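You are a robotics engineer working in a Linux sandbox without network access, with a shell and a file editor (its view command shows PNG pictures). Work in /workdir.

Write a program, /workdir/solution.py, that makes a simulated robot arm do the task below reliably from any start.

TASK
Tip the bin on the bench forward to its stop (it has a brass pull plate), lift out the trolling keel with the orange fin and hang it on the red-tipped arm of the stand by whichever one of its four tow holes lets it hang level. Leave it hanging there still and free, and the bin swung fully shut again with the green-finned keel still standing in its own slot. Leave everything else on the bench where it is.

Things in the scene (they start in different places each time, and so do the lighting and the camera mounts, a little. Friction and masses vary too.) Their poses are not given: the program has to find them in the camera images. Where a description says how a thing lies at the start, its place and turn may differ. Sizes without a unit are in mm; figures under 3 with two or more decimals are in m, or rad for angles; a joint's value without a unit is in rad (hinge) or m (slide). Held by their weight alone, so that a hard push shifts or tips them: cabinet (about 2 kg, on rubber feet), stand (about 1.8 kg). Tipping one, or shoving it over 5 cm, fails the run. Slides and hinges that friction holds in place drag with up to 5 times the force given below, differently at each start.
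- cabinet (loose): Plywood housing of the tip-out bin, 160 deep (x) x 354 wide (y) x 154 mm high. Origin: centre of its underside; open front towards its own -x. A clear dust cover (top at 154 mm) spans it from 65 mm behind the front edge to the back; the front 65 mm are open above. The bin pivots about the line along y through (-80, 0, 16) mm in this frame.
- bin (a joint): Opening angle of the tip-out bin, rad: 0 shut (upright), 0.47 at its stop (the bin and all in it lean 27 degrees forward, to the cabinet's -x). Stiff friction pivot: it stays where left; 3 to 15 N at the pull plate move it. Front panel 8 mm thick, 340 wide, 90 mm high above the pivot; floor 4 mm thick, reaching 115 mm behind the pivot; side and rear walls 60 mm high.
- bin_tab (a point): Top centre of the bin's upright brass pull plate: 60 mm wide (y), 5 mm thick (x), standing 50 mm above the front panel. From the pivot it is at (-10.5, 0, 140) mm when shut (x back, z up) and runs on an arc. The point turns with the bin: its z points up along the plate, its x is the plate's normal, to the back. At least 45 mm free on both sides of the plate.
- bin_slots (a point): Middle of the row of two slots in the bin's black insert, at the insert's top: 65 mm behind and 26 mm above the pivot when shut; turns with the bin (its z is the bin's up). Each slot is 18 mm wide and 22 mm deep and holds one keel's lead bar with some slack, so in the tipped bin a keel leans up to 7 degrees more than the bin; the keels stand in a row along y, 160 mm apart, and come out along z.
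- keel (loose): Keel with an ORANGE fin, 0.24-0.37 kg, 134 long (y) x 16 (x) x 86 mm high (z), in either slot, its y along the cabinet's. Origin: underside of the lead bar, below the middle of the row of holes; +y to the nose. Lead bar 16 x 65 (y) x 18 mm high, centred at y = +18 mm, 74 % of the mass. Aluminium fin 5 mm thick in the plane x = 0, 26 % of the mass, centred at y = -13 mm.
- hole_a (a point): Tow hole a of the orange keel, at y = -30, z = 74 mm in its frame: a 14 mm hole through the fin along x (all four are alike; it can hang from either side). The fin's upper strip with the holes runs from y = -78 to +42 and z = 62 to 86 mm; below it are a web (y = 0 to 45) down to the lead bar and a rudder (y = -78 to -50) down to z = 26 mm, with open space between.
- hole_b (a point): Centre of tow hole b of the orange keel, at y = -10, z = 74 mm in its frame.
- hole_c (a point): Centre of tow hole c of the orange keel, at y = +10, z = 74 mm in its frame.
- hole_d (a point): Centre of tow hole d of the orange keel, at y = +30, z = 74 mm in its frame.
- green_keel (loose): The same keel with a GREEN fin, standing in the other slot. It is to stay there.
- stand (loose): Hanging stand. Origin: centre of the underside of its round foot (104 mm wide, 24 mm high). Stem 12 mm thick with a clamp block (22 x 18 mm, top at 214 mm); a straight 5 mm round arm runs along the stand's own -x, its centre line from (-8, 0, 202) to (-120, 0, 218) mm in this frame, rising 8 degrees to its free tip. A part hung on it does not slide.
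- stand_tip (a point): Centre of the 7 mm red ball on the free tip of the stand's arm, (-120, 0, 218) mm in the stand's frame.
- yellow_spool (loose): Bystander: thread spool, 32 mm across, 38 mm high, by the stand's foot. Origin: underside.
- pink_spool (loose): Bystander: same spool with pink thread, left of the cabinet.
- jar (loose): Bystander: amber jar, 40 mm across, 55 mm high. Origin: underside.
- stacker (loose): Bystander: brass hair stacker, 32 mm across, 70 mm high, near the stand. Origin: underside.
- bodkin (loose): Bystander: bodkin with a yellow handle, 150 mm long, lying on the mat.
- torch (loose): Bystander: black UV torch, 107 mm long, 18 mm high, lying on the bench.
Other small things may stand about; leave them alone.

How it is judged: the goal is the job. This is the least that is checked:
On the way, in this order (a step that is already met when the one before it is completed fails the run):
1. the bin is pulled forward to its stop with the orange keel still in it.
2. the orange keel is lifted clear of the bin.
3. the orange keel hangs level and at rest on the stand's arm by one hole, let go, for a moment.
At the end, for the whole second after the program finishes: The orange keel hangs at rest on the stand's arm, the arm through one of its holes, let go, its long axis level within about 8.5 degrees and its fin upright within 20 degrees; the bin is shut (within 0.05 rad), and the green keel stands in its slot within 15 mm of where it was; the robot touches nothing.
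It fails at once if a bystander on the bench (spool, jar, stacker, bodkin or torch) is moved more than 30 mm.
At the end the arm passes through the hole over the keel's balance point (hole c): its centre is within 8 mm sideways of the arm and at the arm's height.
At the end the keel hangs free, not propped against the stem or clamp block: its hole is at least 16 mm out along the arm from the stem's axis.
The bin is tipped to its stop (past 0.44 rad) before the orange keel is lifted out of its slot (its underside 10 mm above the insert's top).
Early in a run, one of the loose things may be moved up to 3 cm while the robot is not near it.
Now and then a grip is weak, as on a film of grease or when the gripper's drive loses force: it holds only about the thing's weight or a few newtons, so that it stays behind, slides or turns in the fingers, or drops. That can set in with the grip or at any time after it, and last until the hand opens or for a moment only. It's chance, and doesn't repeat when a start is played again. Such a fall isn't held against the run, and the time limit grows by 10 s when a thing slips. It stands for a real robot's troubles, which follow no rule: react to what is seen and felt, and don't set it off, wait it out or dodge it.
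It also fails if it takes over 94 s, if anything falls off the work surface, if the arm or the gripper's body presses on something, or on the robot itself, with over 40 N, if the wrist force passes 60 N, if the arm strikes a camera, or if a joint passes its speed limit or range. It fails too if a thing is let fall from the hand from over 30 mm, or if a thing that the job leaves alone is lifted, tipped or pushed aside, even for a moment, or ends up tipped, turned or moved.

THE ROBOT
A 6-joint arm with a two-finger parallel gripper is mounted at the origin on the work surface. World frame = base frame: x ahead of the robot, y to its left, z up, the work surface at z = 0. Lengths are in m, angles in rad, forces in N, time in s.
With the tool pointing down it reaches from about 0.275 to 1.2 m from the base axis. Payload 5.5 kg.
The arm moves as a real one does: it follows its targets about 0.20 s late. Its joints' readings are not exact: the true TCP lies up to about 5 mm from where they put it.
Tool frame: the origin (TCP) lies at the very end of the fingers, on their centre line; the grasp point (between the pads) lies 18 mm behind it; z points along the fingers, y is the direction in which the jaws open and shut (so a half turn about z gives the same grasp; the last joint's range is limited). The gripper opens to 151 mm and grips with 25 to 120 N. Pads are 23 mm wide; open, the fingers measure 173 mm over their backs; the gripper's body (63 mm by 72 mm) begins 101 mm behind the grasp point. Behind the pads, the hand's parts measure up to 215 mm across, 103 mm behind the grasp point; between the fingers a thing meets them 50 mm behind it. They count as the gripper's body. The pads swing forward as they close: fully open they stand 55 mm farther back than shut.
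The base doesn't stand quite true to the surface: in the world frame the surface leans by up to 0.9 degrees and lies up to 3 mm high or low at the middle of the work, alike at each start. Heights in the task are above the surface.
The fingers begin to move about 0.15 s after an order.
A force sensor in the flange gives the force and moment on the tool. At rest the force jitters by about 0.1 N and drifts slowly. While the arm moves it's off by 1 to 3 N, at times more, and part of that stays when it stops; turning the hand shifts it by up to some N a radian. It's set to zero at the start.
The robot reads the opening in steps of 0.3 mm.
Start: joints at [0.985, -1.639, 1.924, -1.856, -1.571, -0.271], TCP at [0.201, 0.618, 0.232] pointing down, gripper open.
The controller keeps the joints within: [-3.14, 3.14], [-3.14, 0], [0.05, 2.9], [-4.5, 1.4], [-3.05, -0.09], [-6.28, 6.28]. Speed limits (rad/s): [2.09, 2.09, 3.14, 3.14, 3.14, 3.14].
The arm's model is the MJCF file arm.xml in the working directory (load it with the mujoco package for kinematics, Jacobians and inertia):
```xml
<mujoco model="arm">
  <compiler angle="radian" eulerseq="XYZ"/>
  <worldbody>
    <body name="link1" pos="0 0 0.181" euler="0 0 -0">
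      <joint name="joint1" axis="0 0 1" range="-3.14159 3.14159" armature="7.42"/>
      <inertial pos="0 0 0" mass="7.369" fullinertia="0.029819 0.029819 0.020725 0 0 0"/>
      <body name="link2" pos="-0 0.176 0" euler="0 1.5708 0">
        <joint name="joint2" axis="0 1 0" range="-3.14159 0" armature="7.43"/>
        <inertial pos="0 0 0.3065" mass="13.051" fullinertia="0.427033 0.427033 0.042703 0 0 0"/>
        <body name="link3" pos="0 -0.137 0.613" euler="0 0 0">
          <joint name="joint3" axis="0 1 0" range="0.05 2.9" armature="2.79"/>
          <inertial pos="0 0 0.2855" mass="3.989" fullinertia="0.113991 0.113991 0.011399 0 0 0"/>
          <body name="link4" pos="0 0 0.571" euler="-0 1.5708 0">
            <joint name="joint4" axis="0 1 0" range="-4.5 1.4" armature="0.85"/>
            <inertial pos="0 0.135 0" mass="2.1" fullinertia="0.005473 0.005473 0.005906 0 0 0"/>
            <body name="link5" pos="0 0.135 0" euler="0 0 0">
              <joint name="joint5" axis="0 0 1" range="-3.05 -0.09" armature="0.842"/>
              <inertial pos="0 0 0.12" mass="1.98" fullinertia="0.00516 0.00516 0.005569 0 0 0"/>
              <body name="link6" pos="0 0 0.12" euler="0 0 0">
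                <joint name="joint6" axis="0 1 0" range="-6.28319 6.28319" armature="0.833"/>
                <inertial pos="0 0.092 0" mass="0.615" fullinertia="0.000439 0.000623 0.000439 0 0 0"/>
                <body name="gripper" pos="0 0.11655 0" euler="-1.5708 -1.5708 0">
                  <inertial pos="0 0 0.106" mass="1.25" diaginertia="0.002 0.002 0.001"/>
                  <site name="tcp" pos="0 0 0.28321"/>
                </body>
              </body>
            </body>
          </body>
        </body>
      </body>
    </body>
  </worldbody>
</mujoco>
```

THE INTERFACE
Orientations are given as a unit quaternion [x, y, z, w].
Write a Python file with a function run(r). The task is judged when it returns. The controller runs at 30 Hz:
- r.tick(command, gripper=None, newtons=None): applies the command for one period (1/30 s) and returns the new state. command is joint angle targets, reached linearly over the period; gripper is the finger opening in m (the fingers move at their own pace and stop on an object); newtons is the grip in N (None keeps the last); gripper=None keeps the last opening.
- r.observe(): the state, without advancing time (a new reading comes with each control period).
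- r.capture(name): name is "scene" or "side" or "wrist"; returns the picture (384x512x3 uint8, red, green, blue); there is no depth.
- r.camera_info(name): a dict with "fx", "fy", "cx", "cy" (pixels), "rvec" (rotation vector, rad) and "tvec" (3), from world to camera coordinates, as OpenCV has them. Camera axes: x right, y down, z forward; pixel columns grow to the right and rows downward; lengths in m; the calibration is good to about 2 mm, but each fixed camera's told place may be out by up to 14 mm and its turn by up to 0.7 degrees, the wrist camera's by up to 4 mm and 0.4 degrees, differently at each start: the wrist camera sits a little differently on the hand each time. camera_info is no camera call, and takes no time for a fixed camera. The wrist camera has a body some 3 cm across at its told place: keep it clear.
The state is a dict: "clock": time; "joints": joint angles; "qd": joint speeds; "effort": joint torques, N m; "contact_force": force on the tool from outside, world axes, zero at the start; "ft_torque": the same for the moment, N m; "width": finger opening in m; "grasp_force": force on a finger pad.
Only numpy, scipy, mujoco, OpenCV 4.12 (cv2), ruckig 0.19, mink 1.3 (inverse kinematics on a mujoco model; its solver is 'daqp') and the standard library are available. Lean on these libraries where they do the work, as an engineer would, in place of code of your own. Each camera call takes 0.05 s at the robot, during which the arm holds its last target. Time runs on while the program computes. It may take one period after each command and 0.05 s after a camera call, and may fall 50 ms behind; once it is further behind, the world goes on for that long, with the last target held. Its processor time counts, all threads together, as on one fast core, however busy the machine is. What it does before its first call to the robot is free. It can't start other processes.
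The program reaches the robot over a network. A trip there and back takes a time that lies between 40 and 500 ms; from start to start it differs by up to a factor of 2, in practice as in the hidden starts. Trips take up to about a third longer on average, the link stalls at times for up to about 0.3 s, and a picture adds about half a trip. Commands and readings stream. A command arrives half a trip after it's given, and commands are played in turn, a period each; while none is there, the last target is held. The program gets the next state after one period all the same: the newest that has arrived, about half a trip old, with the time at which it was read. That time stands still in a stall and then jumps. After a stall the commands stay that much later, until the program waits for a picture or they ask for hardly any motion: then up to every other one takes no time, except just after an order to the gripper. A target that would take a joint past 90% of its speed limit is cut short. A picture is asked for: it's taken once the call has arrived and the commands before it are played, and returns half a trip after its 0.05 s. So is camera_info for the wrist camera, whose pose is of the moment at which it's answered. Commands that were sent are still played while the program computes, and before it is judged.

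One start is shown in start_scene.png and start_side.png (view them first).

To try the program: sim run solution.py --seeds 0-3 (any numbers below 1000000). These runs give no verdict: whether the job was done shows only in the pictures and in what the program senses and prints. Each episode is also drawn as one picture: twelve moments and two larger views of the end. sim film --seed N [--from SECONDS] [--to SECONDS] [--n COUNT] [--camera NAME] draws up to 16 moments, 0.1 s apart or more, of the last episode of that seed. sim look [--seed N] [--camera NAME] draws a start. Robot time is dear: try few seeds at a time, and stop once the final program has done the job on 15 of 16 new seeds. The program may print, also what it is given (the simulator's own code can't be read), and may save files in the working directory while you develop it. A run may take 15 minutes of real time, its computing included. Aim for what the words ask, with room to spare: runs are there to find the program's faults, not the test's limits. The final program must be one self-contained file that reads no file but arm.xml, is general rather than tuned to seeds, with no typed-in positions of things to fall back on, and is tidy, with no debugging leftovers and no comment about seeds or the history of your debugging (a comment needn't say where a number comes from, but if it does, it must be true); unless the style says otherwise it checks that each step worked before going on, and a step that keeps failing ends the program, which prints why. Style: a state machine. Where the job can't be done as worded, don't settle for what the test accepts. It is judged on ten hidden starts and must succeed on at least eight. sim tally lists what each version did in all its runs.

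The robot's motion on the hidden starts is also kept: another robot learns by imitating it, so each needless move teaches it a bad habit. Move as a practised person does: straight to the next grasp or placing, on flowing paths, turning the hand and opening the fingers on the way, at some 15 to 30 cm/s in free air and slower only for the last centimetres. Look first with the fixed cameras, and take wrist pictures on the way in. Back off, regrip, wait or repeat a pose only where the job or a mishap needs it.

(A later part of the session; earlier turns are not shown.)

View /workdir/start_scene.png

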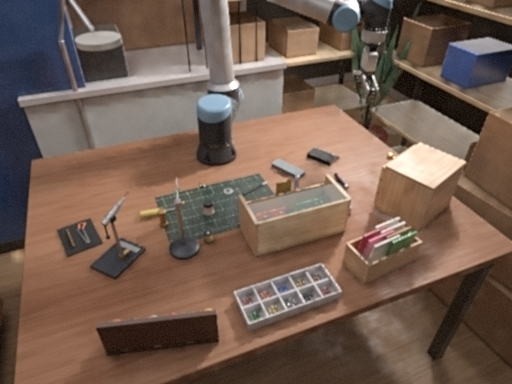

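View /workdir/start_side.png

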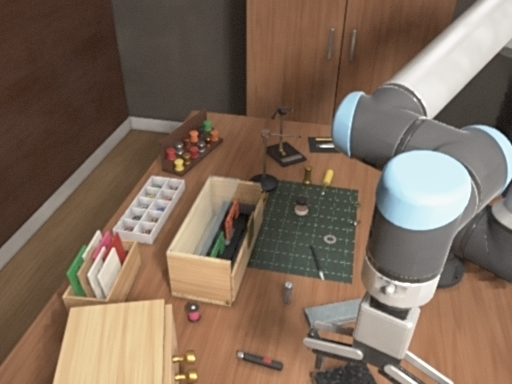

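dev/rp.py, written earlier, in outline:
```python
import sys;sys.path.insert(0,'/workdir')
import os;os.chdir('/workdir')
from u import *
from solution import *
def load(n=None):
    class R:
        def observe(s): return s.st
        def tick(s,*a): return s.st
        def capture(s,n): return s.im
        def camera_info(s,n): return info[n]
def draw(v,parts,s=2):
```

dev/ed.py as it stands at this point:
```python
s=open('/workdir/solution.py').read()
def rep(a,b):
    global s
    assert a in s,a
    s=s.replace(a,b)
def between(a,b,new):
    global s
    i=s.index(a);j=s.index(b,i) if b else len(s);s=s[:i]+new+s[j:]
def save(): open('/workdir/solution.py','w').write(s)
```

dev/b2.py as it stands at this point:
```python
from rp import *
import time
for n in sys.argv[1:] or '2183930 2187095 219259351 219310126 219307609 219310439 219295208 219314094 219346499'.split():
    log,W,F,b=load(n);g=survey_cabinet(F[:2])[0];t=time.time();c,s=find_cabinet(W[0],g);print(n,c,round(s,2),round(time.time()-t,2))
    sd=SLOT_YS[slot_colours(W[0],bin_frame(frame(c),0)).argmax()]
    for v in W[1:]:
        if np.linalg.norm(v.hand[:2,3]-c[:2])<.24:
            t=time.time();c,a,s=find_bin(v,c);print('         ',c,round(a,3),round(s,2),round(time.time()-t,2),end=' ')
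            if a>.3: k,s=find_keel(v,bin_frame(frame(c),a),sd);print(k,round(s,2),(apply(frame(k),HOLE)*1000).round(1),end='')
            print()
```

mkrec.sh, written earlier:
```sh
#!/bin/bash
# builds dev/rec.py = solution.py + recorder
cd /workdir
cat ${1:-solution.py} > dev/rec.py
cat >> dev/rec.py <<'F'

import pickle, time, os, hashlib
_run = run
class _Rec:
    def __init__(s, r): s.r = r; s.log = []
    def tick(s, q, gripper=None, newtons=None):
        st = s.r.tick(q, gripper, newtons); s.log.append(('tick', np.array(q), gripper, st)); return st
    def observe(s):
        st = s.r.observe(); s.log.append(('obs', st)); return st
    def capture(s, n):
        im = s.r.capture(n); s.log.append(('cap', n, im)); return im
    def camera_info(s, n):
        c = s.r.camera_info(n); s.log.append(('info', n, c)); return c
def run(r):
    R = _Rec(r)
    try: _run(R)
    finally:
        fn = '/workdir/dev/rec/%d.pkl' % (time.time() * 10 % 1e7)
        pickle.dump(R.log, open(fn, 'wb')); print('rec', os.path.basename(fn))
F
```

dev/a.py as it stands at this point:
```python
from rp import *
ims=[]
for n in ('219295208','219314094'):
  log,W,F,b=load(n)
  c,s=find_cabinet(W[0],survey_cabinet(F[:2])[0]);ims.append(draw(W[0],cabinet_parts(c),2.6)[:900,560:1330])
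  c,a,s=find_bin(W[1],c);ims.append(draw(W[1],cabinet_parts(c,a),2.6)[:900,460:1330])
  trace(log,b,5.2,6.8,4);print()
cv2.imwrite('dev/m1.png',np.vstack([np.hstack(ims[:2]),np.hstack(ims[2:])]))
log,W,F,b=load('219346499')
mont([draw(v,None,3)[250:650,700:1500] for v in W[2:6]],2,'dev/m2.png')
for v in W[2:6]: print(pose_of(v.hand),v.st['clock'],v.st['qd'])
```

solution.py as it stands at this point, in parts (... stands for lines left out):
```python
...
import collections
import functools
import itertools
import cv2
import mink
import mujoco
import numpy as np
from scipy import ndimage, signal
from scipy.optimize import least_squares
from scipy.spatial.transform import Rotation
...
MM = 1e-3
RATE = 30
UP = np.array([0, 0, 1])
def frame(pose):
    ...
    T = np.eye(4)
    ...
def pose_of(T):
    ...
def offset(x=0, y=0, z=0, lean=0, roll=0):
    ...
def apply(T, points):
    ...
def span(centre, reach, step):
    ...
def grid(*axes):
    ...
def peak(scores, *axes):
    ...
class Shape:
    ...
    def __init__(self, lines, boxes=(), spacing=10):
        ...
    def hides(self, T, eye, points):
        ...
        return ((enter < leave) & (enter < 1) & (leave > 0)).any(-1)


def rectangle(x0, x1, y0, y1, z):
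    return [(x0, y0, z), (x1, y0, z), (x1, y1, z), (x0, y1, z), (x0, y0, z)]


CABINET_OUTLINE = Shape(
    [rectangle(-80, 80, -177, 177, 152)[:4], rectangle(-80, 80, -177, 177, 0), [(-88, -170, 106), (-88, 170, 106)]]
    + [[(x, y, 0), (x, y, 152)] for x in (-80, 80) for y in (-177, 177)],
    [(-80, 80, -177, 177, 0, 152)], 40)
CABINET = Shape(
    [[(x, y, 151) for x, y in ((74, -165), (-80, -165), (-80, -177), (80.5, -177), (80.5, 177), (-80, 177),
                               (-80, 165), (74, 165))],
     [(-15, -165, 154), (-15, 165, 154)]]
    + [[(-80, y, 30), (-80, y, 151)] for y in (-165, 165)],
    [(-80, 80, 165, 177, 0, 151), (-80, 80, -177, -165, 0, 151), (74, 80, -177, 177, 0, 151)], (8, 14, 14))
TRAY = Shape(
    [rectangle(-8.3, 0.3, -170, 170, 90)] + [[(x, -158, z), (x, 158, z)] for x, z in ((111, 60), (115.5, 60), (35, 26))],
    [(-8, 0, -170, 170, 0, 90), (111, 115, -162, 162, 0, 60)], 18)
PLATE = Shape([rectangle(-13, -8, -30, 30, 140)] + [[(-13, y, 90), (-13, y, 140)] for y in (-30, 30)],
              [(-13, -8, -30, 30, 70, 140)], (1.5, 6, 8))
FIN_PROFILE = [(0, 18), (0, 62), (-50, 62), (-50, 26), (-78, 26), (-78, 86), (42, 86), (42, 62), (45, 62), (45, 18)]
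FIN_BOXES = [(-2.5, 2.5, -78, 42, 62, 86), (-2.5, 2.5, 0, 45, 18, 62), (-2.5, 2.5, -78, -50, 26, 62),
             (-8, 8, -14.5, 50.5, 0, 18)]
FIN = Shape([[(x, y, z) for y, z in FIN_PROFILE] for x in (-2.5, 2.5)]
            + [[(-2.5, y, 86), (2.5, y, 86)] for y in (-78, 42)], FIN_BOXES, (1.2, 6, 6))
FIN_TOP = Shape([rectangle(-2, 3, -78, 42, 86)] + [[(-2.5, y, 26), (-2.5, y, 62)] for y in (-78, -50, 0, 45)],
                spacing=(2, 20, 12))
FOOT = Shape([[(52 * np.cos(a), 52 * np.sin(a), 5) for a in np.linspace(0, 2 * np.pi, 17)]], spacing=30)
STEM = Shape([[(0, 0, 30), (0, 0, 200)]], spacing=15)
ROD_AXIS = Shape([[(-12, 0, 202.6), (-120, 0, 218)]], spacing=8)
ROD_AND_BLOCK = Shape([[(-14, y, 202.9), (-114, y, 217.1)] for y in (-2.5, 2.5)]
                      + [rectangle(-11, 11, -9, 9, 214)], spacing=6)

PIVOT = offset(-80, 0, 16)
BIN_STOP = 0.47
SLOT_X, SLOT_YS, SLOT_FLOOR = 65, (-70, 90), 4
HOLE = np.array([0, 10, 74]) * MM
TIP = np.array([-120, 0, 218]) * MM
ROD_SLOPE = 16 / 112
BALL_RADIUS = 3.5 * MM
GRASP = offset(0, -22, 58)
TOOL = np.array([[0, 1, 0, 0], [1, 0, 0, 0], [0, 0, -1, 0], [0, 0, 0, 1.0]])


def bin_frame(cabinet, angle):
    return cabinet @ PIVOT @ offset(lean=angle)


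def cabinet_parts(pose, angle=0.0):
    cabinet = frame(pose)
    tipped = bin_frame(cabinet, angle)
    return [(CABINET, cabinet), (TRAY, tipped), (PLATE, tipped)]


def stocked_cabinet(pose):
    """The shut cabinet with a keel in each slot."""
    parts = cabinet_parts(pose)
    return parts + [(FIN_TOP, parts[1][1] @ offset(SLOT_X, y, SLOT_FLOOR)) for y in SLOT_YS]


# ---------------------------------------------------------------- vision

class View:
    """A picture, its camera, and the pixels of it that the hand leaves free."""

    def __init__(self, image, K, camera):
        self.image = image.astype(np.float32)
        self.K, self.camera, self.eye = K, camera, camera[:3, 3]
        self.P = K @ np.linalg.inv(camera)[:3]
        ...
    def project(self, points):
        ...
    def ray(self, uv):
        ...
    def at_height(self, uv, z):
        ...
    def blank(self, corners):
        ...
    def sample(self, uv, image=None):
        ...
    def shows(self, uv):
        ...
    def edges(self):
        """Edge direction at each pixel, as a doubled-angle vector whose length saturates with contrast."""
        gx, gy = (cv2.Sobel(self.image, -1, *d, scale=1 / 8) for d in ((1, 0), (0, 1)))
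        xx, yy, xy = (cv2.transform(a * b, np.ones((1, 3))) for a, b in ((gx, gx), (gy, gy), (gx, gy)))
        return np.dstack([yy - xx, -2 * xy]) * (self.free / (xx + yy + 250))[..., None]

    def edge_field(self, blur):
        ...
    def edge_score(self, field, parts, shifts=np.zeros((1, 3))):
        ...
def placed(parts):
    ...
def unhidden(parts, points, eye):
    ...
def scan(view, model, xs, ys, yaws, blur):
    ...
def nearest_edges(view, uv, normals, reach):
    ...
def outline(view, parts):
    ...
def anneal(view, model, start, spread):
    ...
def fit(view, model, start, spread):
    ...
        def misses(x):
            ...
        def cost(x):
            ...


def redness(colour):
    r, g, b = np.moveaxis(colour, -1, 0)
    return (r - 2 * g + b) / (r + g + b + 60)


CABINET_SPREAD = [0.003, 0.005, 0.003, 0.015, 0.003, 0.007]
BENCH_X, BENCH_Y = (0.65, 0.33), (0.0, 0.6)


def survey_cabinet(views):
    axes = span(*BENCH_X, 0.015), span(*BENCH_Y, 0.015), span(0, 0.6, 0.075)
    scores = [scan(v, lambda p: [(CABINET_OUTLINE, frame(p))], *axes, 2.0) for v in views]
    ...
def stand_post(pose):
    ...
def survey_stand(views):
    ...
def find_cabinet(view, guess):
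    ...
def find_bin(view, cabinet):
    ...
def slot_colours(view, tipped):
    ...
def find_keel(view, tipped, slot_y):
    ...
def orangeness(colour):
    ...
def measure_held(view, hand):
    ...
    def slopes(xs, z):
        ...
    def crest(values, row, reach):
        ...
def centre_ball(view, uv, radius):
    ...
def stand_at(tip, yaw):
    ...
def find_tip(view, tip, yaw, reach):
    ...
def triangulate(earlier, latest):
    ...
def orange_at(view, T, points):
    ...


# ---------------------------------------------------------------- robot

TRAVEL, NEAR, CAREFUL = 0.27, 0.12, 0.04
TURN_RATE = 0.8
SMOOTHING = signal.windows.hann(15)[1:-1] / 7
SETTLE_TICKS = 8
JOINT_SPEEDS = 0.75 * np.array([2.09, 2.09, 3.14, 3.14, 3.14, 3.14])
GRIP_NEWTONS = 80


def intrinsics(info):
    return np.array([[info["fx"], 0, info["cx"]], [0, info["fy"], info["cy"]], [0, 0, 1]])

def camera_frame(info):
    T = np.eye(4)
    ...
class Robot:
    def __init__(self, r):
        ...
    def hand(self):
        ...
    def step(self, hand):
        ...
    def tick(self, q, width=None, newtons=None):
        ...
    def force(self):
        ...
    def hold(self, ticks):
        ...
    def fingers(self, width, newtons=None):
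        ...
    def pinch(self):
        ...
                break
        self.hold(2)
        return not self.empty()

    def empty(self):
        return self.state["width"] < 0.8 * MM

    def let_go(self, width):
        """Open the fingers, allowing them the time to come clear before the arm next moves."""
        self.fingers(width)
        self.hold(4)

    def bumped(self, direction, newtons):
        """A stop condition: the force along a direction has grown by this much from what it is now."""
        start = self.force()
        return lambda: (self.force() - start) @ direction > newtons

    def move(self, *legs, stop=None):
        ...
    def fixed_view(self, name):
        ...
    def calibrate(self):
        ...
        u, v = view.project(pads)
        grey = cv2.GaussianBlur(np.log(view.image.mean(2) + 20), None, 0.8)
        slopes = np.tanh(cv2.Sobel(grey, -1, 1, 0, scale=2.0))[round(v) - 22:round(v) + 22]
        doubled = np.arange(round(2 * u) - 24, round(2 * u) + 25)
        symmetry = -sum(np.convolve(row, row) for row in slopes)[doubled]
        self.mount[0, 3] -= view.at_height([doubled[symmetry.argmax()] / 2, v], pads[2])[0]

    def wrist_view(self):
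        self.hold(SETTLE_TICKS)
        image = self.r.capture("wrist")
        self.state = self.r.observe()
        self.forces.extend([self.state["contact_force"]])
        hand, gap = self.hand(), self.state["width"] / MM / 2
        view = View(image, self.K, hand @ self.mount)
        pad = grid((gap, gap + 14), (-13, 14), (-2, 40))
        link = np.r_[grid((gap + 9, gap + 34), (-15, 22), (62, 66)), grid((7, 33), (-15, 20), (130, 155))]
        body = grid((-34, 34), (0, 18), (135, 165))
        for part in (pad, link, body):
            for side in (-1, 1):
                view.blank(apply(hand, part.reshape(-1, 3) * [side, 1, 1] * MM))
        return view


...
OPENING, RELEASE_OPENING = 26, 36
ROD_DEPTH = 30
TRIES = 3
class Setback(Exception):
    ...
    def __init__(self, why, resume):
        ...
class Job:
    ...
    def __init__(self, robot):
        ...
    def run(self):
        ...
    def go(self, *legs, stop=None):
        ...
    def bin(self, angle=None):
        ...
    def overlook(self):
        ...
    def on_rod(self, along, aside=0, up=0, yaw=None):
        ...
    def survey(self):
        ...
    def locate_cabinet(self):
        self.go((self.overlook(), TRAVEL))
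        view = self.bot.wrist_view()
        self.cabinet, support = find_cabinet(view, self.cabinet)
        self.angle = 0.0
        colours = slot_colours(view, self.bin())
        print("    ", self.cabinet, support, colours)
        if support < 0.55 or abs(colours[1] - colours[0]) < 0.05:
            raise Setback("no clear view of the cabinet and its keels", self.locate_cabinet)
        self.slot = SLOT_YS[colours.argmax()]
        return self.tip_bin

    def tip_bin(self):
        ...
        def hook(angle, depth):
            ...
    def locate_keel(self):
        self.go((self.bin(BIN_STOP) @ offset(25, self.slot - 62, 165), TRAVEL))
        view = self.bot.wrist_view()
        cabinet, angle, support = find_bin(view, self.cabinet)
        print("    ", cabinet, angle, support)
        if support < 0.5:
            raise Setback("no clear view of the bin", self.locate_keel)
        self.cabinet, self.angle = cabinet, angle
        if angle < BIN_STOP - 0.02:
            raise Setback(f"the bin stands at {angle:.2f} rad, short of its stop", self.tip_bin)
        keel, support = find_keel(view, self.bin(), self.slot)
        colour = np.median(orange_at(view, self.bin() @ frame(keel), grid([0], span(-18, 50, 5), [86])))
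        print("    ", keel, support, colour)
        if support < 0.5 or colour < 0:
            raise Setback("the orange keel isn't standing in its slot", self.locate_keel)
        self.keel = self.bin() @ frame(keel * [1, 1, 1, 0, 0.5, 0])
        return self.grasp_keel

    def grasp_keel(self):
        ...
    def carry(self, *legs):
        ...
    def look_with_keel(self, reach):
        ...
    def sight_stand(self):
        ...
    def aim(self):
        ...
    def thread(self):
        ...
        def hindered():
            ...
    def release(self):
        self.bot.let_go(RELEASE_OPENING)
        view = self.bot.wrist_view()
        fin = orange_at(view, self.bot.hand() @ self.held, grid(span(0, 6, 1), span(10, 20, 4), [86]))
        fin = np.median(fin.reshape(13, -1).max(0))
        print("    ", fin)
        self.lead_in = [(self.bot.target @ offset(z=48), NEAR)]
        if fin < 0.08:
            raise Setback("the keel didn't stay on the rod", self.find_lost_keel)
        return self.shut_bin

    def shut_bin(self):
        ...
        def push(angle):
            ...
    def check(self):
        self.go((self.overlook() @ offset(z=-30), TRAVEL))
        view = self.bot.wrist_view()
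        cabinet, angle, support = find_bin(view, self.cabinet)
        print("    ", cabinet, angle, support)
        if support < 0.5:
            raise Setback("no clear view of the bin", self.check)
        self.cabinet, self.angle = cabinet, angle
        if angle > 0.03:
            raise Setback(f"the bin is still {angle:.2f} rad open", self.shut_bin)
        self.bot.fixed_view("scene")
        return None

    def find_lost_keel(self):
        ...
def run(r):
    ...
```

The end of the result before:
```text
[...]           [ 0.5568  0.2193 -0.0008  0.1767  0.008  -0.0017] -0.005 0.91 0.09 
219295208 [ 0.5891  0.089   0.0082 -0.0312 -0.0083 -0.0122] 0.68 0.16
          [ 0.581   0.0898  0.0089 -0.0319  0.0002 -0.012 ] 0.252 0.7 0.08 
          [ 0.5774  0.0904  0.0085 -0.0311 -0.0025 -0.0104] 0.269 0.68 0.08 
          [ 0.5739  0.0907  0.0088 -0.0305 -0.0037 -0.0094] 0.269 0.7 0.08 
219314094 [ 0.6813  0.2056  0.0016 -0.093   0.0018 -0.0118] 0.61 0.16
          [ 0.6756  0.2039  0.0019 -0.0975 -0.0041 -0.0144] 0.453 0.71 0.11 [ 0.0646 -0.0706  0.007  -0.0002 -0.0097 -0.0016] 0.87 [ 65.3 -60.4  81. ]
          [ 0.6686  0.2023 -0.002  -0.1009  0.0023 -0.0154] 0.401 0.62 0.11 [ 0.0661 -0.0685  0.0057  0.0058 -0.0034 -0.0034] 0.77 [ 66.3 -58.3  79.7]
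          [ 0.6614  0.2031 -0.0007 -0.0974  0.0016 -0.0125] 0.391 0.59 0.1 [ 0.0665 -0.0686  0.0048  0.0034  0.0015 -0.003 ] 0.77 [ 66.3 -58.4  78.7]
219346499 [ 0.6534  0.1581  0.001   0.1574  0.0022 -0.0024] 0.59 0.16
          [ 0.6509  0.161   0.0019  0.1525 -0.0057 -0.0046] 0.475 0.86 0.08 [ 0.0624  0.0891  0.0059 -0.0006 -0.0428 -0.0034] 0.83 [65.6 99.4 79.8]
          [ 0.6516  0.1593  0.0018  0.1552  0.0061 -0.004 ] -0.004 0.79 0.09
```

```bash
cd /workdir; cat > dev/a.py <<'E'
from rp import *
ims=[]
log,W,F,b=load('219295208')
c,s=find_cabinet(W[0],survey_cabinet(F[:2])[0]);ims.append(draw(W[0],stocked_cabinet(c),3.2)[:1000,720:1620])
c,a,s=find_bin(W[1],c);ims.append(draw(W[1],cabinet_parts(c,a),3.2)[:1000,620:1520])
log,W,F,b=load('219314094')
c,a,s=find_bin(W[2],np.array([0.6756,0.2039,0.0019,-0.0975,0,0]));ims.append(draw(W[2],cabinet_parts(c,a),3.2)[:1000,520:1420])
ims.append(cv2.cvtColor(cv2.resize(np.uint8(np.linalg.norm(W[2].edge_field(.7),axis=2)*255),None,fx=3.2,fy=3.2)[:1000,520:1420],cv2.COLOR_GRAY2BGR))
mont(ims,2,'dev/m1.png')
E
python dev/a.py
```

View /workdir/dev/m1.png

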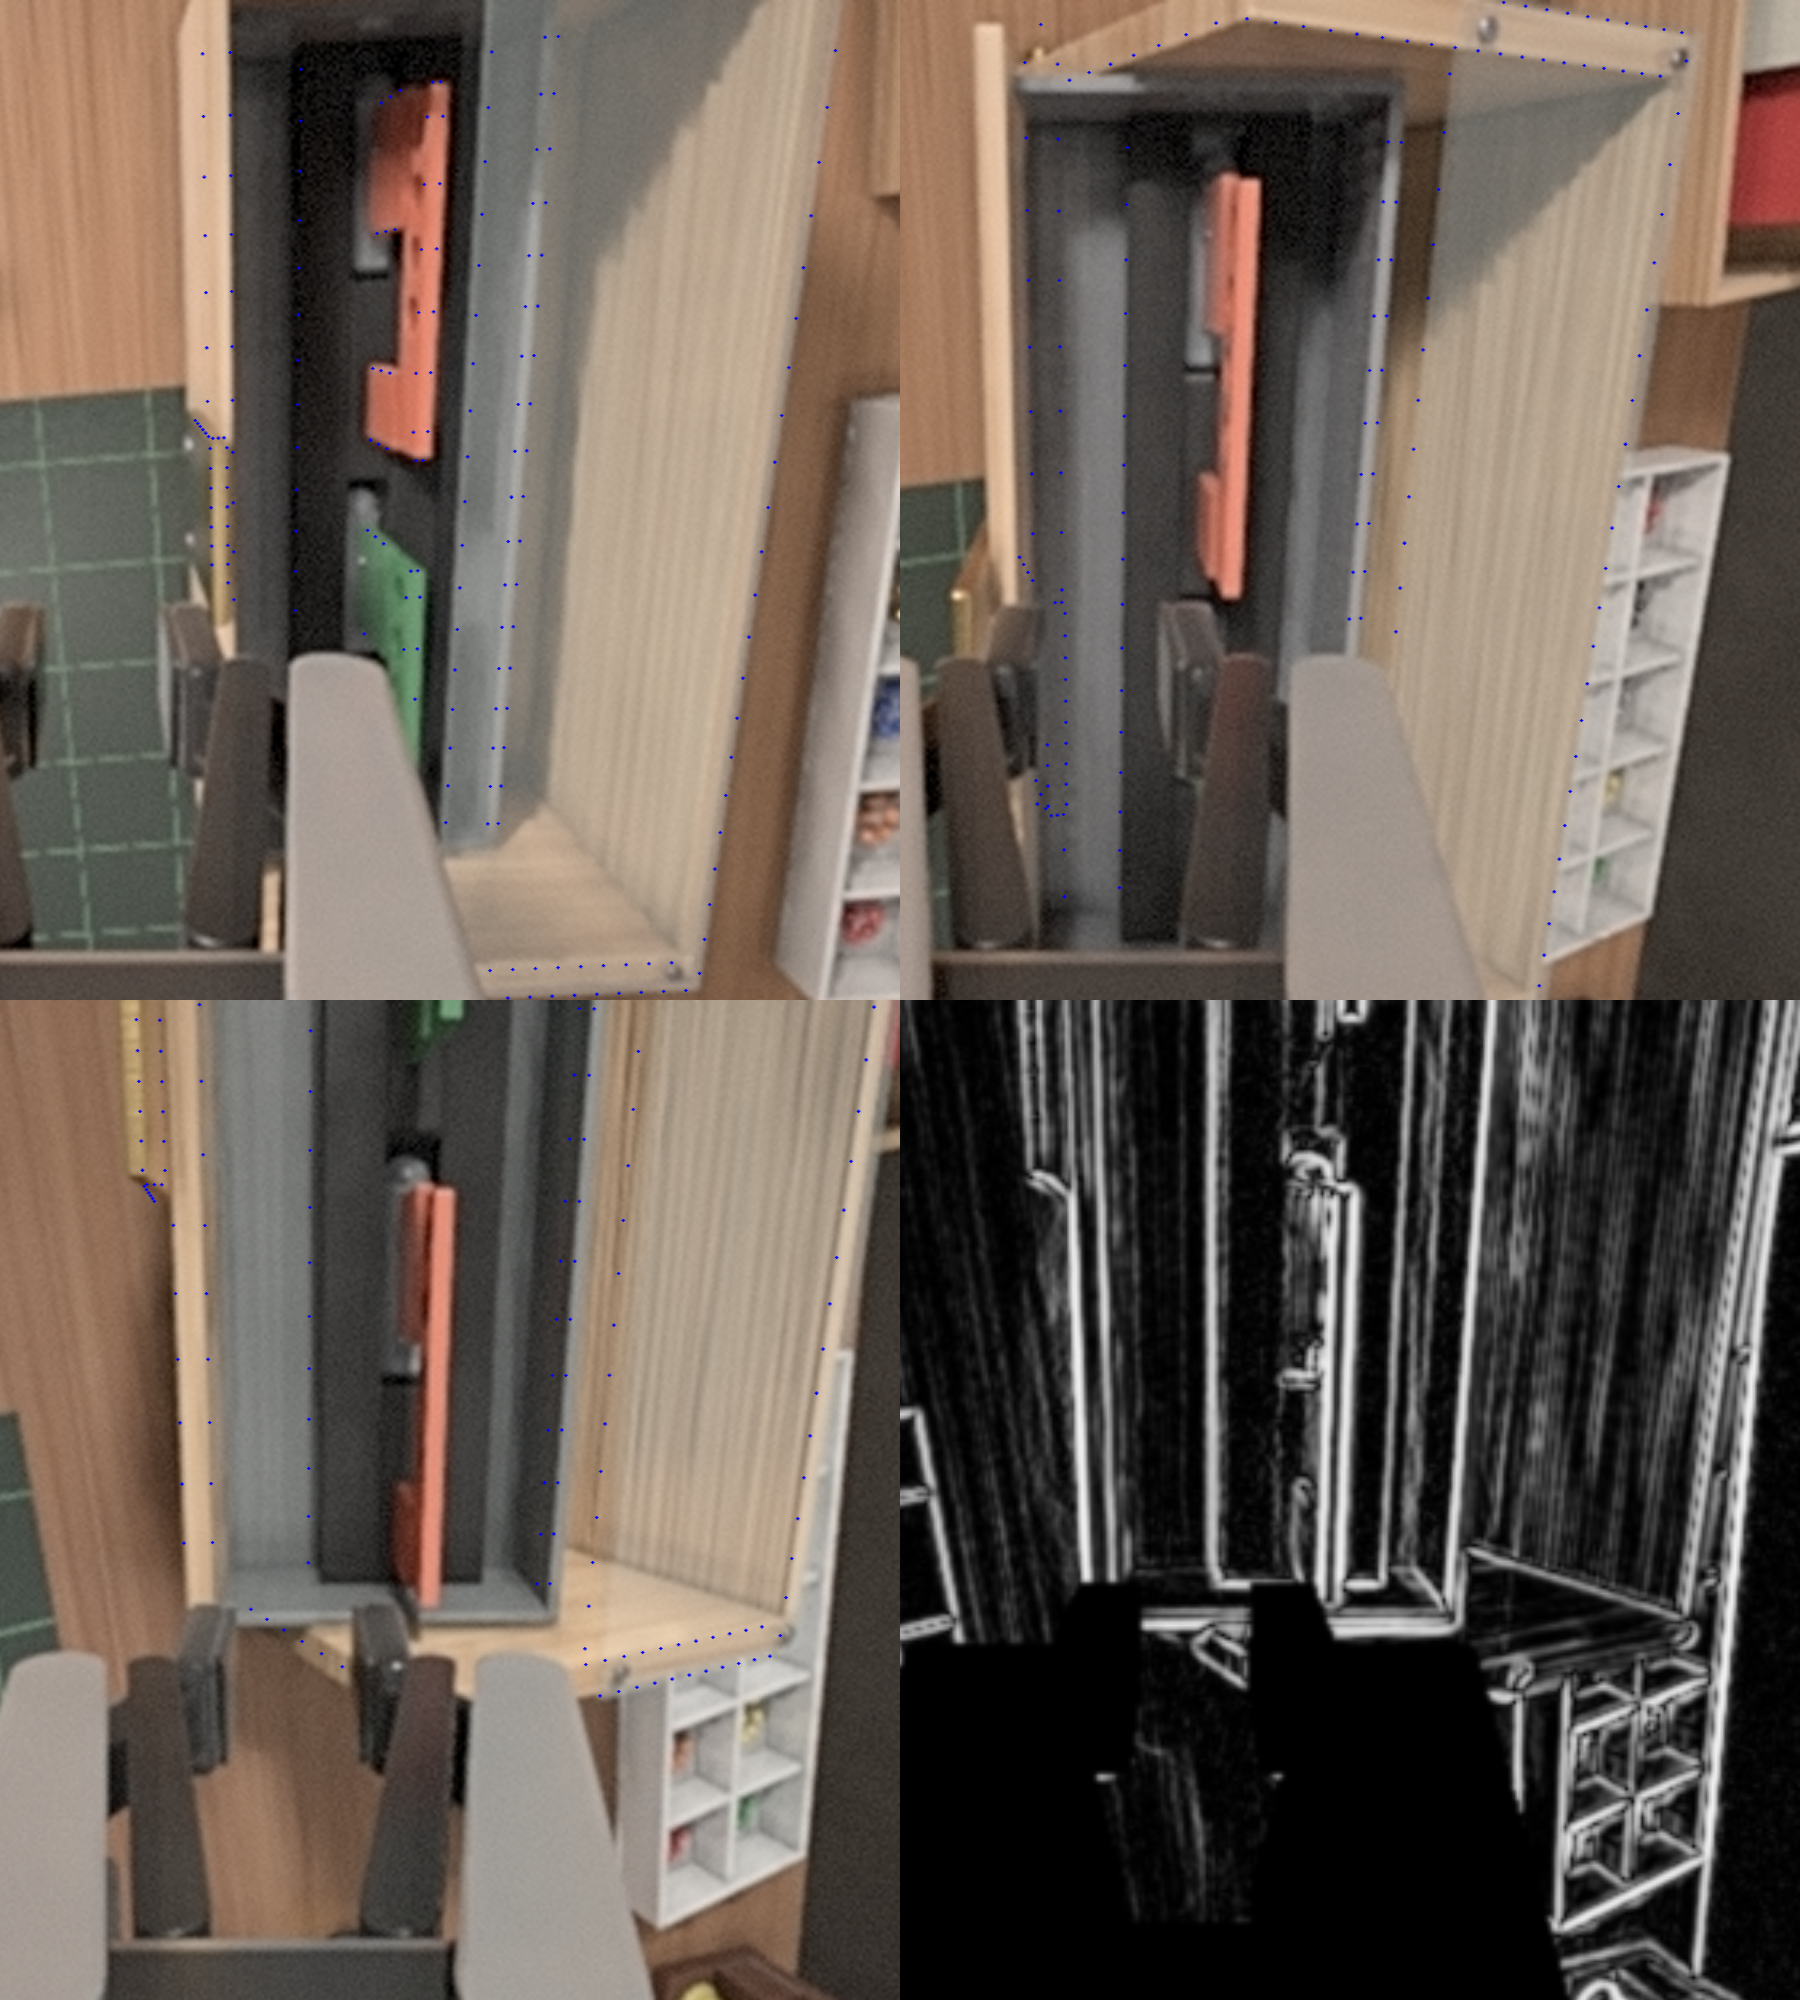

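```bash
cd /workdir/dev; python - <<'E'
from ed import *
between("CABINET = Shape(","PLATE = Shape(",'''CABINET = Shape(
    [[(x, y, 151) for x, y in ((74, -165), (-80, -165), (-80, -177), (80.5, -177), (80.5, 177), (-80, 177),
                               (-80, 165), (74, 165), (74, -165))],
     [(-15, -165, 154), (-15, 165, 154)]]
    + [[(-80, y, 30), (-80, y, 151)] for y in (-165, 165)],
    [(-80, 80, 165, 177, 0, 151), (-80, 80, -177, -165, 0, 151), (74, 80, -177, 177, 0, 151)], (8, 20, 8))
TRAY = Shape(
    [rectangle(-8.3, 0.3, -170, 170, 90), rectangle(35, 95, -158, 158, 26),
     rectangle(5, 111, -158.5, 158.5, 60)[:4], rectangle(5, 115.5, -162, 162, 60)[:4]],
    [(-8, 0, -170, 170, 0, 90), (111, 115, -162, 162, 0, 60)], (12, 20, 20))
''')
between("def cabinet_parts(","\n\n# ---------------------------------------------------------------- vision",'''def cabinet_parts(pose, angle=0.0):
    cabinet = frame(pose)
    tipped = bin_frame(cabinet, angle)
    return [(CABINET, cabinet), (TRAY, tipped), (PLATE, tipped), (FINS, tipped)]
''')
between("FIN_TOP = Shape(","FOOT = Shape(","")
rep("SLOT_X, SLOT_YS, SLOT_FLOOR = 65, (-70, 90), 4\n","")
rep("CABINET_OUTLINE = Shape(","SLOT_X, SLOT_YS, SLOT_FLOOR = 65, (-70.5, 89.5), 4\nCABINET_OUTLINE = Shape(")
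rep("FOOT = Shape(","""FINS = Shape([rectangle(63, 68, y - 78, y + 42, 90) for y in SLOT_YS]
             + [[(62.5, y + end, 32), (62.5, y + end, 64)] for y in SLOT_YS for end in (-78, -50, 0, 45)],
             spacing=(2.5, 12, 12))
FOOT = Shape(""")
rep("stocked_cabinet","cabinet_parts")
rep("CABINET_SPREAD = [0.003, 0.005, 0.003,","CABINET_SPREAD = [0.003, 0.004, 0.004,")
rep("xx + yy + 250","xx + yy + 400")
save()
E
cd ..; OMP_NUM_THREADS=1 python dev/b2.py
```

```text
2183930 [ 0.5999  0.1095  0.0017  0.2311  0.0005 -0.0038] 0.67 0.18
          [ 0.5949  0.1075  0.002   0.2314 -0.0094 -0.0082] 0.437 0.74 0.14 [ 0.0641 -0.0723  0.003  -0.005  -0.0218 -0.0045] 0.79 [ 65.8 -61.9  76.9]
          [ 0.5976  0.1086  0.0002  0.2283 -0.0104 -0.0087] 0.449 0.75 0.14 [ 0.0627 -0.0787  0.0035 -0.0039 -0.0161  0.0005] 0.9 [ 63.9 -68.8  77.5]
          [0.5966 0.1093 0.0029 0.2306 0.0025 0.0006] -0.006 0.64 0.11 
2187095 [ 0.5627  0.0323  0.0005 -0.158   0.0027 -0.0044] 0.72 0.18
          [ 0.5531  0.0349  0.0041 -0.1526 -0.0051  0.0002] 0.461 0.69 0.14 [ 0.0645 -0.0707  0.0056 -0.0014 -0.0123 -0.0041] 0.82 [ 65.4 -60.4  79.6]
          [ 0.5572  0.0332  0.0024 -0.1627  0.0078 -0.0059] -0.008 0.7 0.11 
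219259351 [ 0.5628  0.0327  0.0006 -0.1577  0.0029 -0.0035] 0.72 0.18
          [ 0.5567  0.0342  0.0042 -0.1535 -0.0027 -0.0006] 0.456 0.64 0.14 [ 0.064  -0.0704  0.0055 -0.0047 -0.0207 -0.0082] 0.85 [ 65.6 -59.8  79.4]
          [ 0.5603  0.0329  0.0012 -0.161   0.0066 -0.0031] -0.004 0.77 0.13 
219310126 [ 0.6235  0.1669  0.0018  0.0638 -0.0026 -0.0073] 0.75 0.18
          [ 0.62    0.1645  0.0016  0.0588 -0.0086 -0.0119] 0.46 0.69 0.14 [ 0.0635 -0.0715  0.0058 -0.0008 -0.0266 -0.0025] 0.81 [ 65.5 -61.3  79.8]
          [ 0.6209  0.1674  0.0027  0.0616  0.0011 -0.0054] -0.006 0.77 0.12 
219307609 [ 0.6623  0.123  -0.0029  0.0751  0.0022 -0.0061] 0.62 0.17
          [ 0.6568  0.1201 -0.0018  0.0696 -0.007  -0.0152] 0.456 0.66 0.14 [ 0.0642 -0.0707  0.0051 -0.0024 -0.0174 -0.0021] 0.79 [ 65.5 -60.5  79.1]
          [ 0.661   0.1236 -0.0023  0.0749  0.0021 -0.0045] -0.006 0.77 0.12 
219310439 [ 0.5578  0.2198 -0.001   0.1744  0.0025 -0.0156] 0.68 0.18
          [ 0.5535  0.2178 -0.0001  0.1779 -0.0087 -0.0072] 0.465 0.68 0.14 [ 0.0629 -0.0711  0.0067  0.0002 -0.0317 -0.0006] 0.85 [ 65.3 -61.1  80.7]
          [ 0.5563  0.2201 -0.0001  0.1741  0.008  -0.0072] -0.008 0.76 0.12 
219295208 [ 0.589   0.0891  0.0082 -0.0309 -0.0083 -0.0127] 0.59 0.18
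          [ 0.5883  0.0917  0.0042 -0.0313 -0.004  -0.005 ] 0.46 0.76 0.1 [ 0.0629  0.0905  0.0066  0.0019 -0.0346  0.0005] 0.88 [ 65.4 100.5  80.6]
          [ 0.5847  0.0919  0.004  -0.0335 -0.0034 -0.006 ] 0.466 0.77 0.1 [ 0.0628  0.0903  0.0058  0.0035 -0.0359 -0.0034] 0.89 [ 65.4 100.6  79.7]
          [ 0.5815  0.0922  0.004  -0.0337 -0.0024 -0.0058] 0.463 0.73 0.1 [ 0.0626  0.0904  0.0062  0.0034 -0.0371 -0.0037] 0.89 [ 65.3 100.7  80.2]
219314094 [ 0.6822  0.207  -0.0001 -0.0878  0.0019 -0.0025] 0.57 0.18
          [ 0.6751  0.2046  0.0021 -0.095  -0.0062 -0.0124] 0.451 0.68 0.14 [ 0.0648 -0.0707  0.0072 -0.0017 -0.0052 -0.0013] 0.83 [ 65.2 -60.6  81.2]
          [ 0.6704  0.2053  0.0022 -0.0947 -0.008  -0.0097] 0.456 0.67 0.14 [ 0.0645 -0.0705  0.0056 -0.0019 -0.0115 -0.0003] 0.84 [ 65.4 -60.5  79.6]
          [ 0.6642  0.2055  0.0026 -0.093  -0.0086 -0.0102] 0.455 0.69 0.14 [ 0.0646 -0.0709  0.0065 -0.0015 -0.0077 -0.0047] 0.84 [ 65.2 -60.5  80.4]
219346499 [0.6531 0.1588 0.002  0.1569 0.0006 0.002 ] 0.59 0.19
          [ 0.6503  0.161   0.0021  0.1525 -0.0075 -0.004 ] 0.471 0.77 0.1 [ 0.0626  0.0892  0.0057 -0.0004 -0.038  -0.0034] 0.82 [65.4 99.4 79.7]
          [ 0.6509  0.1602  0.0028  0.1566  0.0053 -0.0017] -0.007 0.66 0.12
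```

```bash
cd /workdir/dev; python - <<'E'
from ed import *
between("    def wrist_view(self):","        hand, gap =",'''    def wrist_view(self, settle=9):
        """A wrist picture taken once the arm has caught up with its targets."""
        for ticks in (settle, 3, 3):
            self.hold(ticks)
            image = self.r.capture("wrist")
            self.state = self.r.observe()
            if abs(self.state["qd"][:3]).max() < STILL:
                break
''')
rep("SETTLE_TICKS = 8\n","STILL = 0.009\n")
rep('''        view = self.bot.wrist_view()
        if self.bot.empty():''','''        view = self.bot.wrist_view(settle=12)
        if self.bot.empty():''')
rep("support < 0.55 or","support < 0.4 or")
rep("if support < 0.5:","if support < 0.4:")
rep("if angle < BIN_STOP - 0.02:",'if angle < BIN_STOP - (0.035 if self.setbacks["locate_keel"] else 0.025):')
between("    def let_go(self, width):","    def bumped(",'''    def let_go(self, width):
        """Open the fingers, allowing them the time to come clear before the arm next moves."""
        self.fingers(width)
        self.hold(4)

''')
rep('''        self.bot.let_go(RELEASE_OPENING)
        view = self.bot.wrist_view()''','''        self.bot.let_go(RELEASE_OPENING)
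        view = self.bot.wrist_view(settle=8)''')
save()
E
cd ..; dev/mkrec.sh; sim run dev/rec.py --seeds 6-7 | grep -v drawn;  sim run dev/rec.py --seeds 9-14 | grep -v drawn
```

```text
seed 6: ran (26.67 s, 0.59 s of it while the program computed)
  peaks (forces smoothed over 0.04 s; joint_speed as a share of its limit): {'wrist_N': 16.76, 'joint_speed': 0.39}
  printed:
    0.0 survey
         [ 0.59   0.09   0.    -0.075  0.     0.   ] 0.74378526 [ 0.602 -0.258  0.    -0.3    0.     0.   ] 1.2548504 [-0.0007  0.0803  0.2239]
    0.9 locate_cabinet
         [ 0.5881  0.0907  0.0082 -0.031  -0.0098 -0.0124] 0.634703196347032 [-0.1592  0.2998]
    4.3 tip_bin
    6.8 locate_keel
         [ 0.5886  0.0916  0.0038 -0.0316 -0.0031 -0.0055] 0.4609817185092881 0.7235023041474654
         [ 0.0624  0.0904  0.007   0.0042 -0.0405 -0.0026] 0.8426966292134831 0.11418896
    8.4 grasp_keel
    10.2 sight_stand
         held [ 20.8    -61.5691  -0.015 ] 3.25989930254957 1.3870682624436625 6.577736 7.9429383
         0.5362471 [392.5825 137.331 ] -0.324 56.75322694944043
    13.7 aim
         held [ 11.4    -72.5089  -0.07  ] 1.6482446448783143 0.09616776781136593 7.194397 9.454212
         0.65885794 [288.9705 162.6573] -0.312 56.78657848497096
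         [ 0.4817 -0.2261  0.2194] 0.00017849872791770994
    15.3 thread
    thread: the ball didn't pass through the hole
    16.5 sight_stand
         held [ 21.2    -61.2352  -0.01  ] 3.5044739771201256 0.74499949535209 5.9699163 7.308134
         0.50918674 [387.6546 131.3012] -0.348 56.95130471671291
    18.3 aim
         held [ 11.4    -72.5089  -0.07  ] 2.0377813851142816 0.09616776781133751 7.769415 8.871282
         0.6957129 [290.3973 162.6936] -0.348 56.93069269404077
         [ 0.4834 -0.2231  0.2162] 1.6293599250539474e-05
    19.9 thread
    thread: the ball didn't pass through the hole
    21.2 sight_stand
         held [ 20.8    -61.5691  -0.015 ] 3.75954772107544 0.8870682624436625 7.165015 7.583635
         0.0 None -0.348 56.33110721471894
    sight_stand: the stand's red tip isn't in view
    23.1 sight_stand
         held [ 19.8    -61.9817  -0.035 ] 2.8552963262227595 0.6439806670408359 5.9955153 7.11875
         0.0 None -0.348 56.564173663127804
    sight_stand: the stand's red tip isn't in view
    24.3 sight_stand
         held [ 19.4    -62.0127  -0.045 ] 2.9582554930405767 0.3798588086975201 6.4594564 7.1793346
         0.0 None -0.348 56.37610961224709
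    sight_stand: the stand's red tip isn't in view
    giving up: the stand's red tip isn't in view
    rec 219584790.pkl
seed 7: ran (15.64 s, 0.49 s of it while the program computed)
  peaks (forces smoothed over 0.04 s; joint_speed as a share of its limit): {'wrist_N': 20.83, 'joint_speed': 0.35}
  printed:
    0.0 survey
         [ 0.68   0.225  0.    -0.075  0.     0.   ] 0.72570324 [ 0.626 -0.228  0.     0.18   0.     0.   ] 1.2691782 [0.0016 0.0803 0.2239]
    0.9 locate_cabinet
         [ 0.6822  0.2076 -0.0004 -0.0853  0.0009  0.0014] 0.5782608695652174 [ 0.2547 -0.1752]
    3.8 tip_bin
    6.2 locate_keel
         [ 0.6753  0.2054  0.0026 -0.095  -0.01   -0.0104] 0.4544112277483074 0.6978021978021978
         [ 0.0647 -0.0706  0.0063 -0.0011 -0.008  -0.0015] 0.7682926829268293 0.109495364
    8.2 grasp_keel
    10.0 sight_stand
    sight_stand: the keel slid out of the fingers
    10.8 find_lost_keel
    find_lost_keel: lost
    giving up: lost
    rec 219577825.pkl
2 run
seed 9: ran (25.95 s, 0.66 s of it while the program computed)
  peaks (forces smoothed over 0.04 s; joint_speed as a share of its limit): {'wrist_N': 23.35, 'joint_speed': 0.41}
  printed:
    0.0 survey
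         [0.68  0.165 0.    0.15  0.    0.   ] 0.66415954 [ 0.662 -0.174  0.    -0.21   0.     0.   ] 1.3400935 [-0.001   0.0804  0.2239]
    1.1 locate_cabinet
         [ 0.6954  0.1475  0.0018  0.1468  0.0033 -0.0112] 0.6375 [-0.1373  0.3409]
    4.3 tip_bin
    6.7 locate_keel
         [ 0.6933  0.147   0.0024  0.1532 -0.0067  0.0008] 0.4625161126099743 0.7523364485981309
         [ 0.0638  0.0917  0.0047 -0.0017 -0.0242 -0.0011] 0.7777777777777778 0.11232352
    8.4 grasp_keel
    10.2 sight_stand
         held [ 20.4    -59.7032  -0.01  ] 4.7134739192086315 0.31890862324111424 5.825021 5.3856235
         0.4244137 [411.7628 146.9831] -0.19799999999999998 59.568593937193555
    13.8 aim
         held [ 20.     -59.7375  -0.015 ] 4.001788206902901 0.9406312806414121 5.576409 6.0204577
         0.6609019 [288.7358 165.173 ] -0.16199999999999998 59.61944477601264
         [ 0.5509 -0.1635  0.2216] 0.0014026412272698434
    15.5 thread
         0.69975513 [-0.0003 -0.0004  0.    ] 0.97130996 [-0.2994  0.0387 -3.4956]
    18.2 release
         0.12460223
    18.9 shut_bin
    22.5 check
         [0.6943 0.1474 0.002  0.1559 0.0054 0.0029] -0.004623399162928483 0.7475247524752475
    done: the keel hangs level and the bin is shut
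    rec 219616796.pkl
seed 10: ran (26.8 s, 0.7 s of it while the program computed)
  peaks (forces smoothed over 0.04 s; joint_speed as a share of its limit): {'wrist_N': 19.31, 'joint_speed': 0.4}
  printed:
    0.0 survey
         [ 0.545  0.09   0.    -0.075  0.     0.   ] 0.8732613 [ 0.524 -0.294  0.     0.12   0.     0.   ] 0.9393201 [0.0036 0.0803 0.2239]
    1.1 locate_cabinet
         [ 0.5473  0.0629 -0.0014 -0.0914 -0.0012 -0.006 ] 0.6521739130434783 [-0.161   0.3191]
    4.2 tip_bin
    6.7 locate_keel
         [ 0.546   0.0632 -0.     -0.0956 -0.0076 -0.008 ] 0.465467370445901 0.7567567567567568
         [ 0.0631  0.0915  0.0051 -0.0053 -0.035  -0.0023] 0.6702127659574468 0.11051394
    8.4 grasp_keel
    10.2 sight_stand
         held [ 21.6    -59.2805   0.    ] 4.995872534548035 0.6115760683908178 6.5871267 10.915383
         0.5486638 [369.4427 155.817 ] 0.108 63.97078252096435
    14.2 aim
         held [ 21.6    -59.2805   0.    ] 4.907221646459584 0.6115760683908036 6.36538 11.490746
         0.6809252 [284.1734 163.4186] 0.108 64.01705850452572
         [ 0.3936 -0.3289  0.2162] 0.00015635400114347235
    15.9 thread
         0.6953484 [-0.001  -0.0004 -0.    ] 0.95992076 [-0.0428 -0.9455  5.3951]
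    18.6 release
         0.123658426
    19.3 shut_bin
    23.4 check
         [ 0.5452  0.0608 -0.0009 -0.088  -0.0003 -0.0082] -0.0032331188724598297 0.6839622641509434
    done: the keel hangs level and the bin is shut
    rec 219618164.pkl
seed 11: ran (26.57 s, 0.59 s of it while the program computed)
  peaks (forces smoothed over 0.04 s; joint_speed as a share of its limit): {'wrist_N': 26.66, 'joint_speed': 0.4}
  printed:
    0.0 survey
         [ 0.62  0.06  0.   -0.15  0.    0.  ] 0.86485136 [ 0.572 -0.396  0.     0.03   0.     0.   ] 1.3633401 [-0.0007  0.0803  0.2239]
    0.8 locate_cabinet
         [ 0.6073  0.0636  0.0001 -0.1863  0.0063 -0.0081] 0.6880733944954128 [-0.1815  0.3232]
    4.0 tip_bin
    6.5 locate_keel
         [ 0.6061  0.0649  0.0015 -0.1888 -0.0033 -0.007 ] 0.47027649160280577 0.7685185185185185
         [ 0.0631  0.0919  0.0051 -0.0007 -0.0339 -0.    ] 0.7391304347826086 0.11401218
    8.1 grasp_keel
    9.8 sight_stand
         held [ 20.6    -73.9842  -0.01  ] 4.707132590887823 0.8733429635895646 6.859283 8.28692
         0.48691735 [421.8346 117.1708] 0.018 49.805967097272514
    14.1 aim
         held [ 21.     -71.9698  -0.005 ] 4.9641256875394095 0.6114063121855224 6.8638954 4.8719974
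         0.7749468 [286.3809 160.079 ] 0.03 49.815227160434006
         [ 0.4655 -0.3905  0.2208] 0.0005062261418875842
    15.8 thread
         0.6911039 [ 0.0002 -0.0001  0.    ] 0.9747874 [ 0.4206 -0.307  -3.3397]
    18.4 release
         0.12641667
    19.0 shut_bin
    23.4 check
         [ 0.6061  0.0636  0.0007 -0.1831  0.0073 -0.0047] -0.0029953500101279847 0.6813725490196079
    done: the keel hangs level and the bin is shut
    rec 219620401.pkl
seed 12: ran (15.11 s, 0.45 s of it while the program computed)
  peaks (forces smoothed over 0.04 s; joint_speed as a share of its limit): {'wrist_N': 19.34, 'joint_speed': 0.37}
  printed:
    0.0 survey
         [0.605 0.09  0.    0.075 0.    0.   ] 1.0499128 [ 0.602 -0.39   0.    -0.12   0.     0.   ] 1.3172284 [0.0019 0.0803 0.2239]
    0.8 locate_cabinet
         [ 0.5886  0.0948  0.0023  0.0542  0.0037 -0.    ] 0.6651162790697674 [-0.1812  0.3038]
    4.1 tip_bin
    6.5 locate_keel
         [ 0.5851  0.0956  0.004   0.0524 -0.0088 -0.0007] 0.4663225575495609 0.7741935483870968
         [ 0.0641  0.0889  0.0038 -0.0057 -0.0255 -0.003 ] 0.797752808988764 0.10404066
    8.1 grasp_keel
    9.8 sight_stand
    sight_stand: the keel slid out of the fingers
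    10.6 find_lost_keel
    find_lost_keel: lost
    giving up: lost
    rec 219610306.pkl
seed 13: ran (16.76 s, 0.49 s of it while the program computed)
  peaks (forces smoothed over 0.04 s; joint_speed as a share of its limit): {'wrist_N': 21.55, 'joint_speed': 0.41}
  printed:
    0.0 survey
         [0.59  0.135 0.    0.    0.    0.   ] 0.92026854 [ 0.59 -0.24  0.   -0.21  0.    0.  ] 1.2515584 [-0.0016  0.0804  0.2239]
    1.1 locate_cabinet
         [ 0.6024  0.128   0.0034  0.0178  0.0053 -0.0029] 0.6693877551020408 [ 0.2746 -0.1554]
    4.2 tip_bin
    6.6 locate_keel
         [ 0.5975  0.1268  0.0033  0.0176 -0.0071 -0.0067] 0.4679742813845051 0.7486338797814208
         [ 0.0636 -0.0713  0.0057 -0.0012 -0.0282 -0.0011] 0.7951807228915663 0.10158208
    9.0 grasp_keel
    10.9 sight_stand
    sight_stand: the keel slid out of the fingers
    11.7 find_lost_keel
    find_lost_keel: lost
    giving up: lost
    rec 219635751.pkl
seed 14: ran (25.94 s, 0.65 s of it while the program computed)
  peaks (forces smoothed over 0.04 s; joint_speed as a share of its limit): {'wrist_N': 23.0, 'joint_speed': 0.3}
  printed:
    0.0 survey
         [0.62  0.09  0.    0.225 0.    0.   ] 0.9070492 [ 0.584 -0.324  0.     0.15   0.     0.   ] 1.2303228 [-0.0002  0.0803  0.2239]
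    0.8 locate_cabinet
         [ 0.6217  0.0828  0.0005  0.1838 -0.      0.0004] 0.6605504587155964 [ 0.2639 -0.1486]
    4.1 tip_bin
    6.6 locate_keel
         [ 0.6169  0.0819  0.0016  0.1852 -0.012  -0.0026] 0.4643133670330723 0.7213114754098361
         [ 0.0633 -0.07    0.0072 -0.0038 -0.0257 -0.0039] 0.8837209302325582 0.10921576
    8.6 grasp_keel
    10.3 sight_stand
         held [ 21.8    -62.1659  -0.01  ] 4.403656198356446 0.3558738860626818 5.98615 10.107759
         0.5890172 [390.5041 145.3921] 0.13799999999999998 58.06982002759469
    13.8 aim
         held [ 21.8    -62.4752  -0.01  ] 4.447918934072738 0.8752677276546166 6.3292255 5.986131
         0.6853111 [287.1868 162.1259] 0.15 58.09977815104503
         [ 0.4621 -0.3538  0.2213] 0.0007318354671556317
    15.4 thread
         0.6373218 [ 0.0001 -0.0001  0.    ] 0.98567456 [ 0.0432  0.3481 -2.8478]
    18.0 release
         0.12462685
    18.6 shut_bin
    22.7 check
         [0.6188 0.0825 0.0012 0.1791 0.0038 0.0012] -0.0013411026027190687 0.7931034482758621
    done: the keel hangs level and the bin is shut
    rec 219645691.pkl
6 run
```

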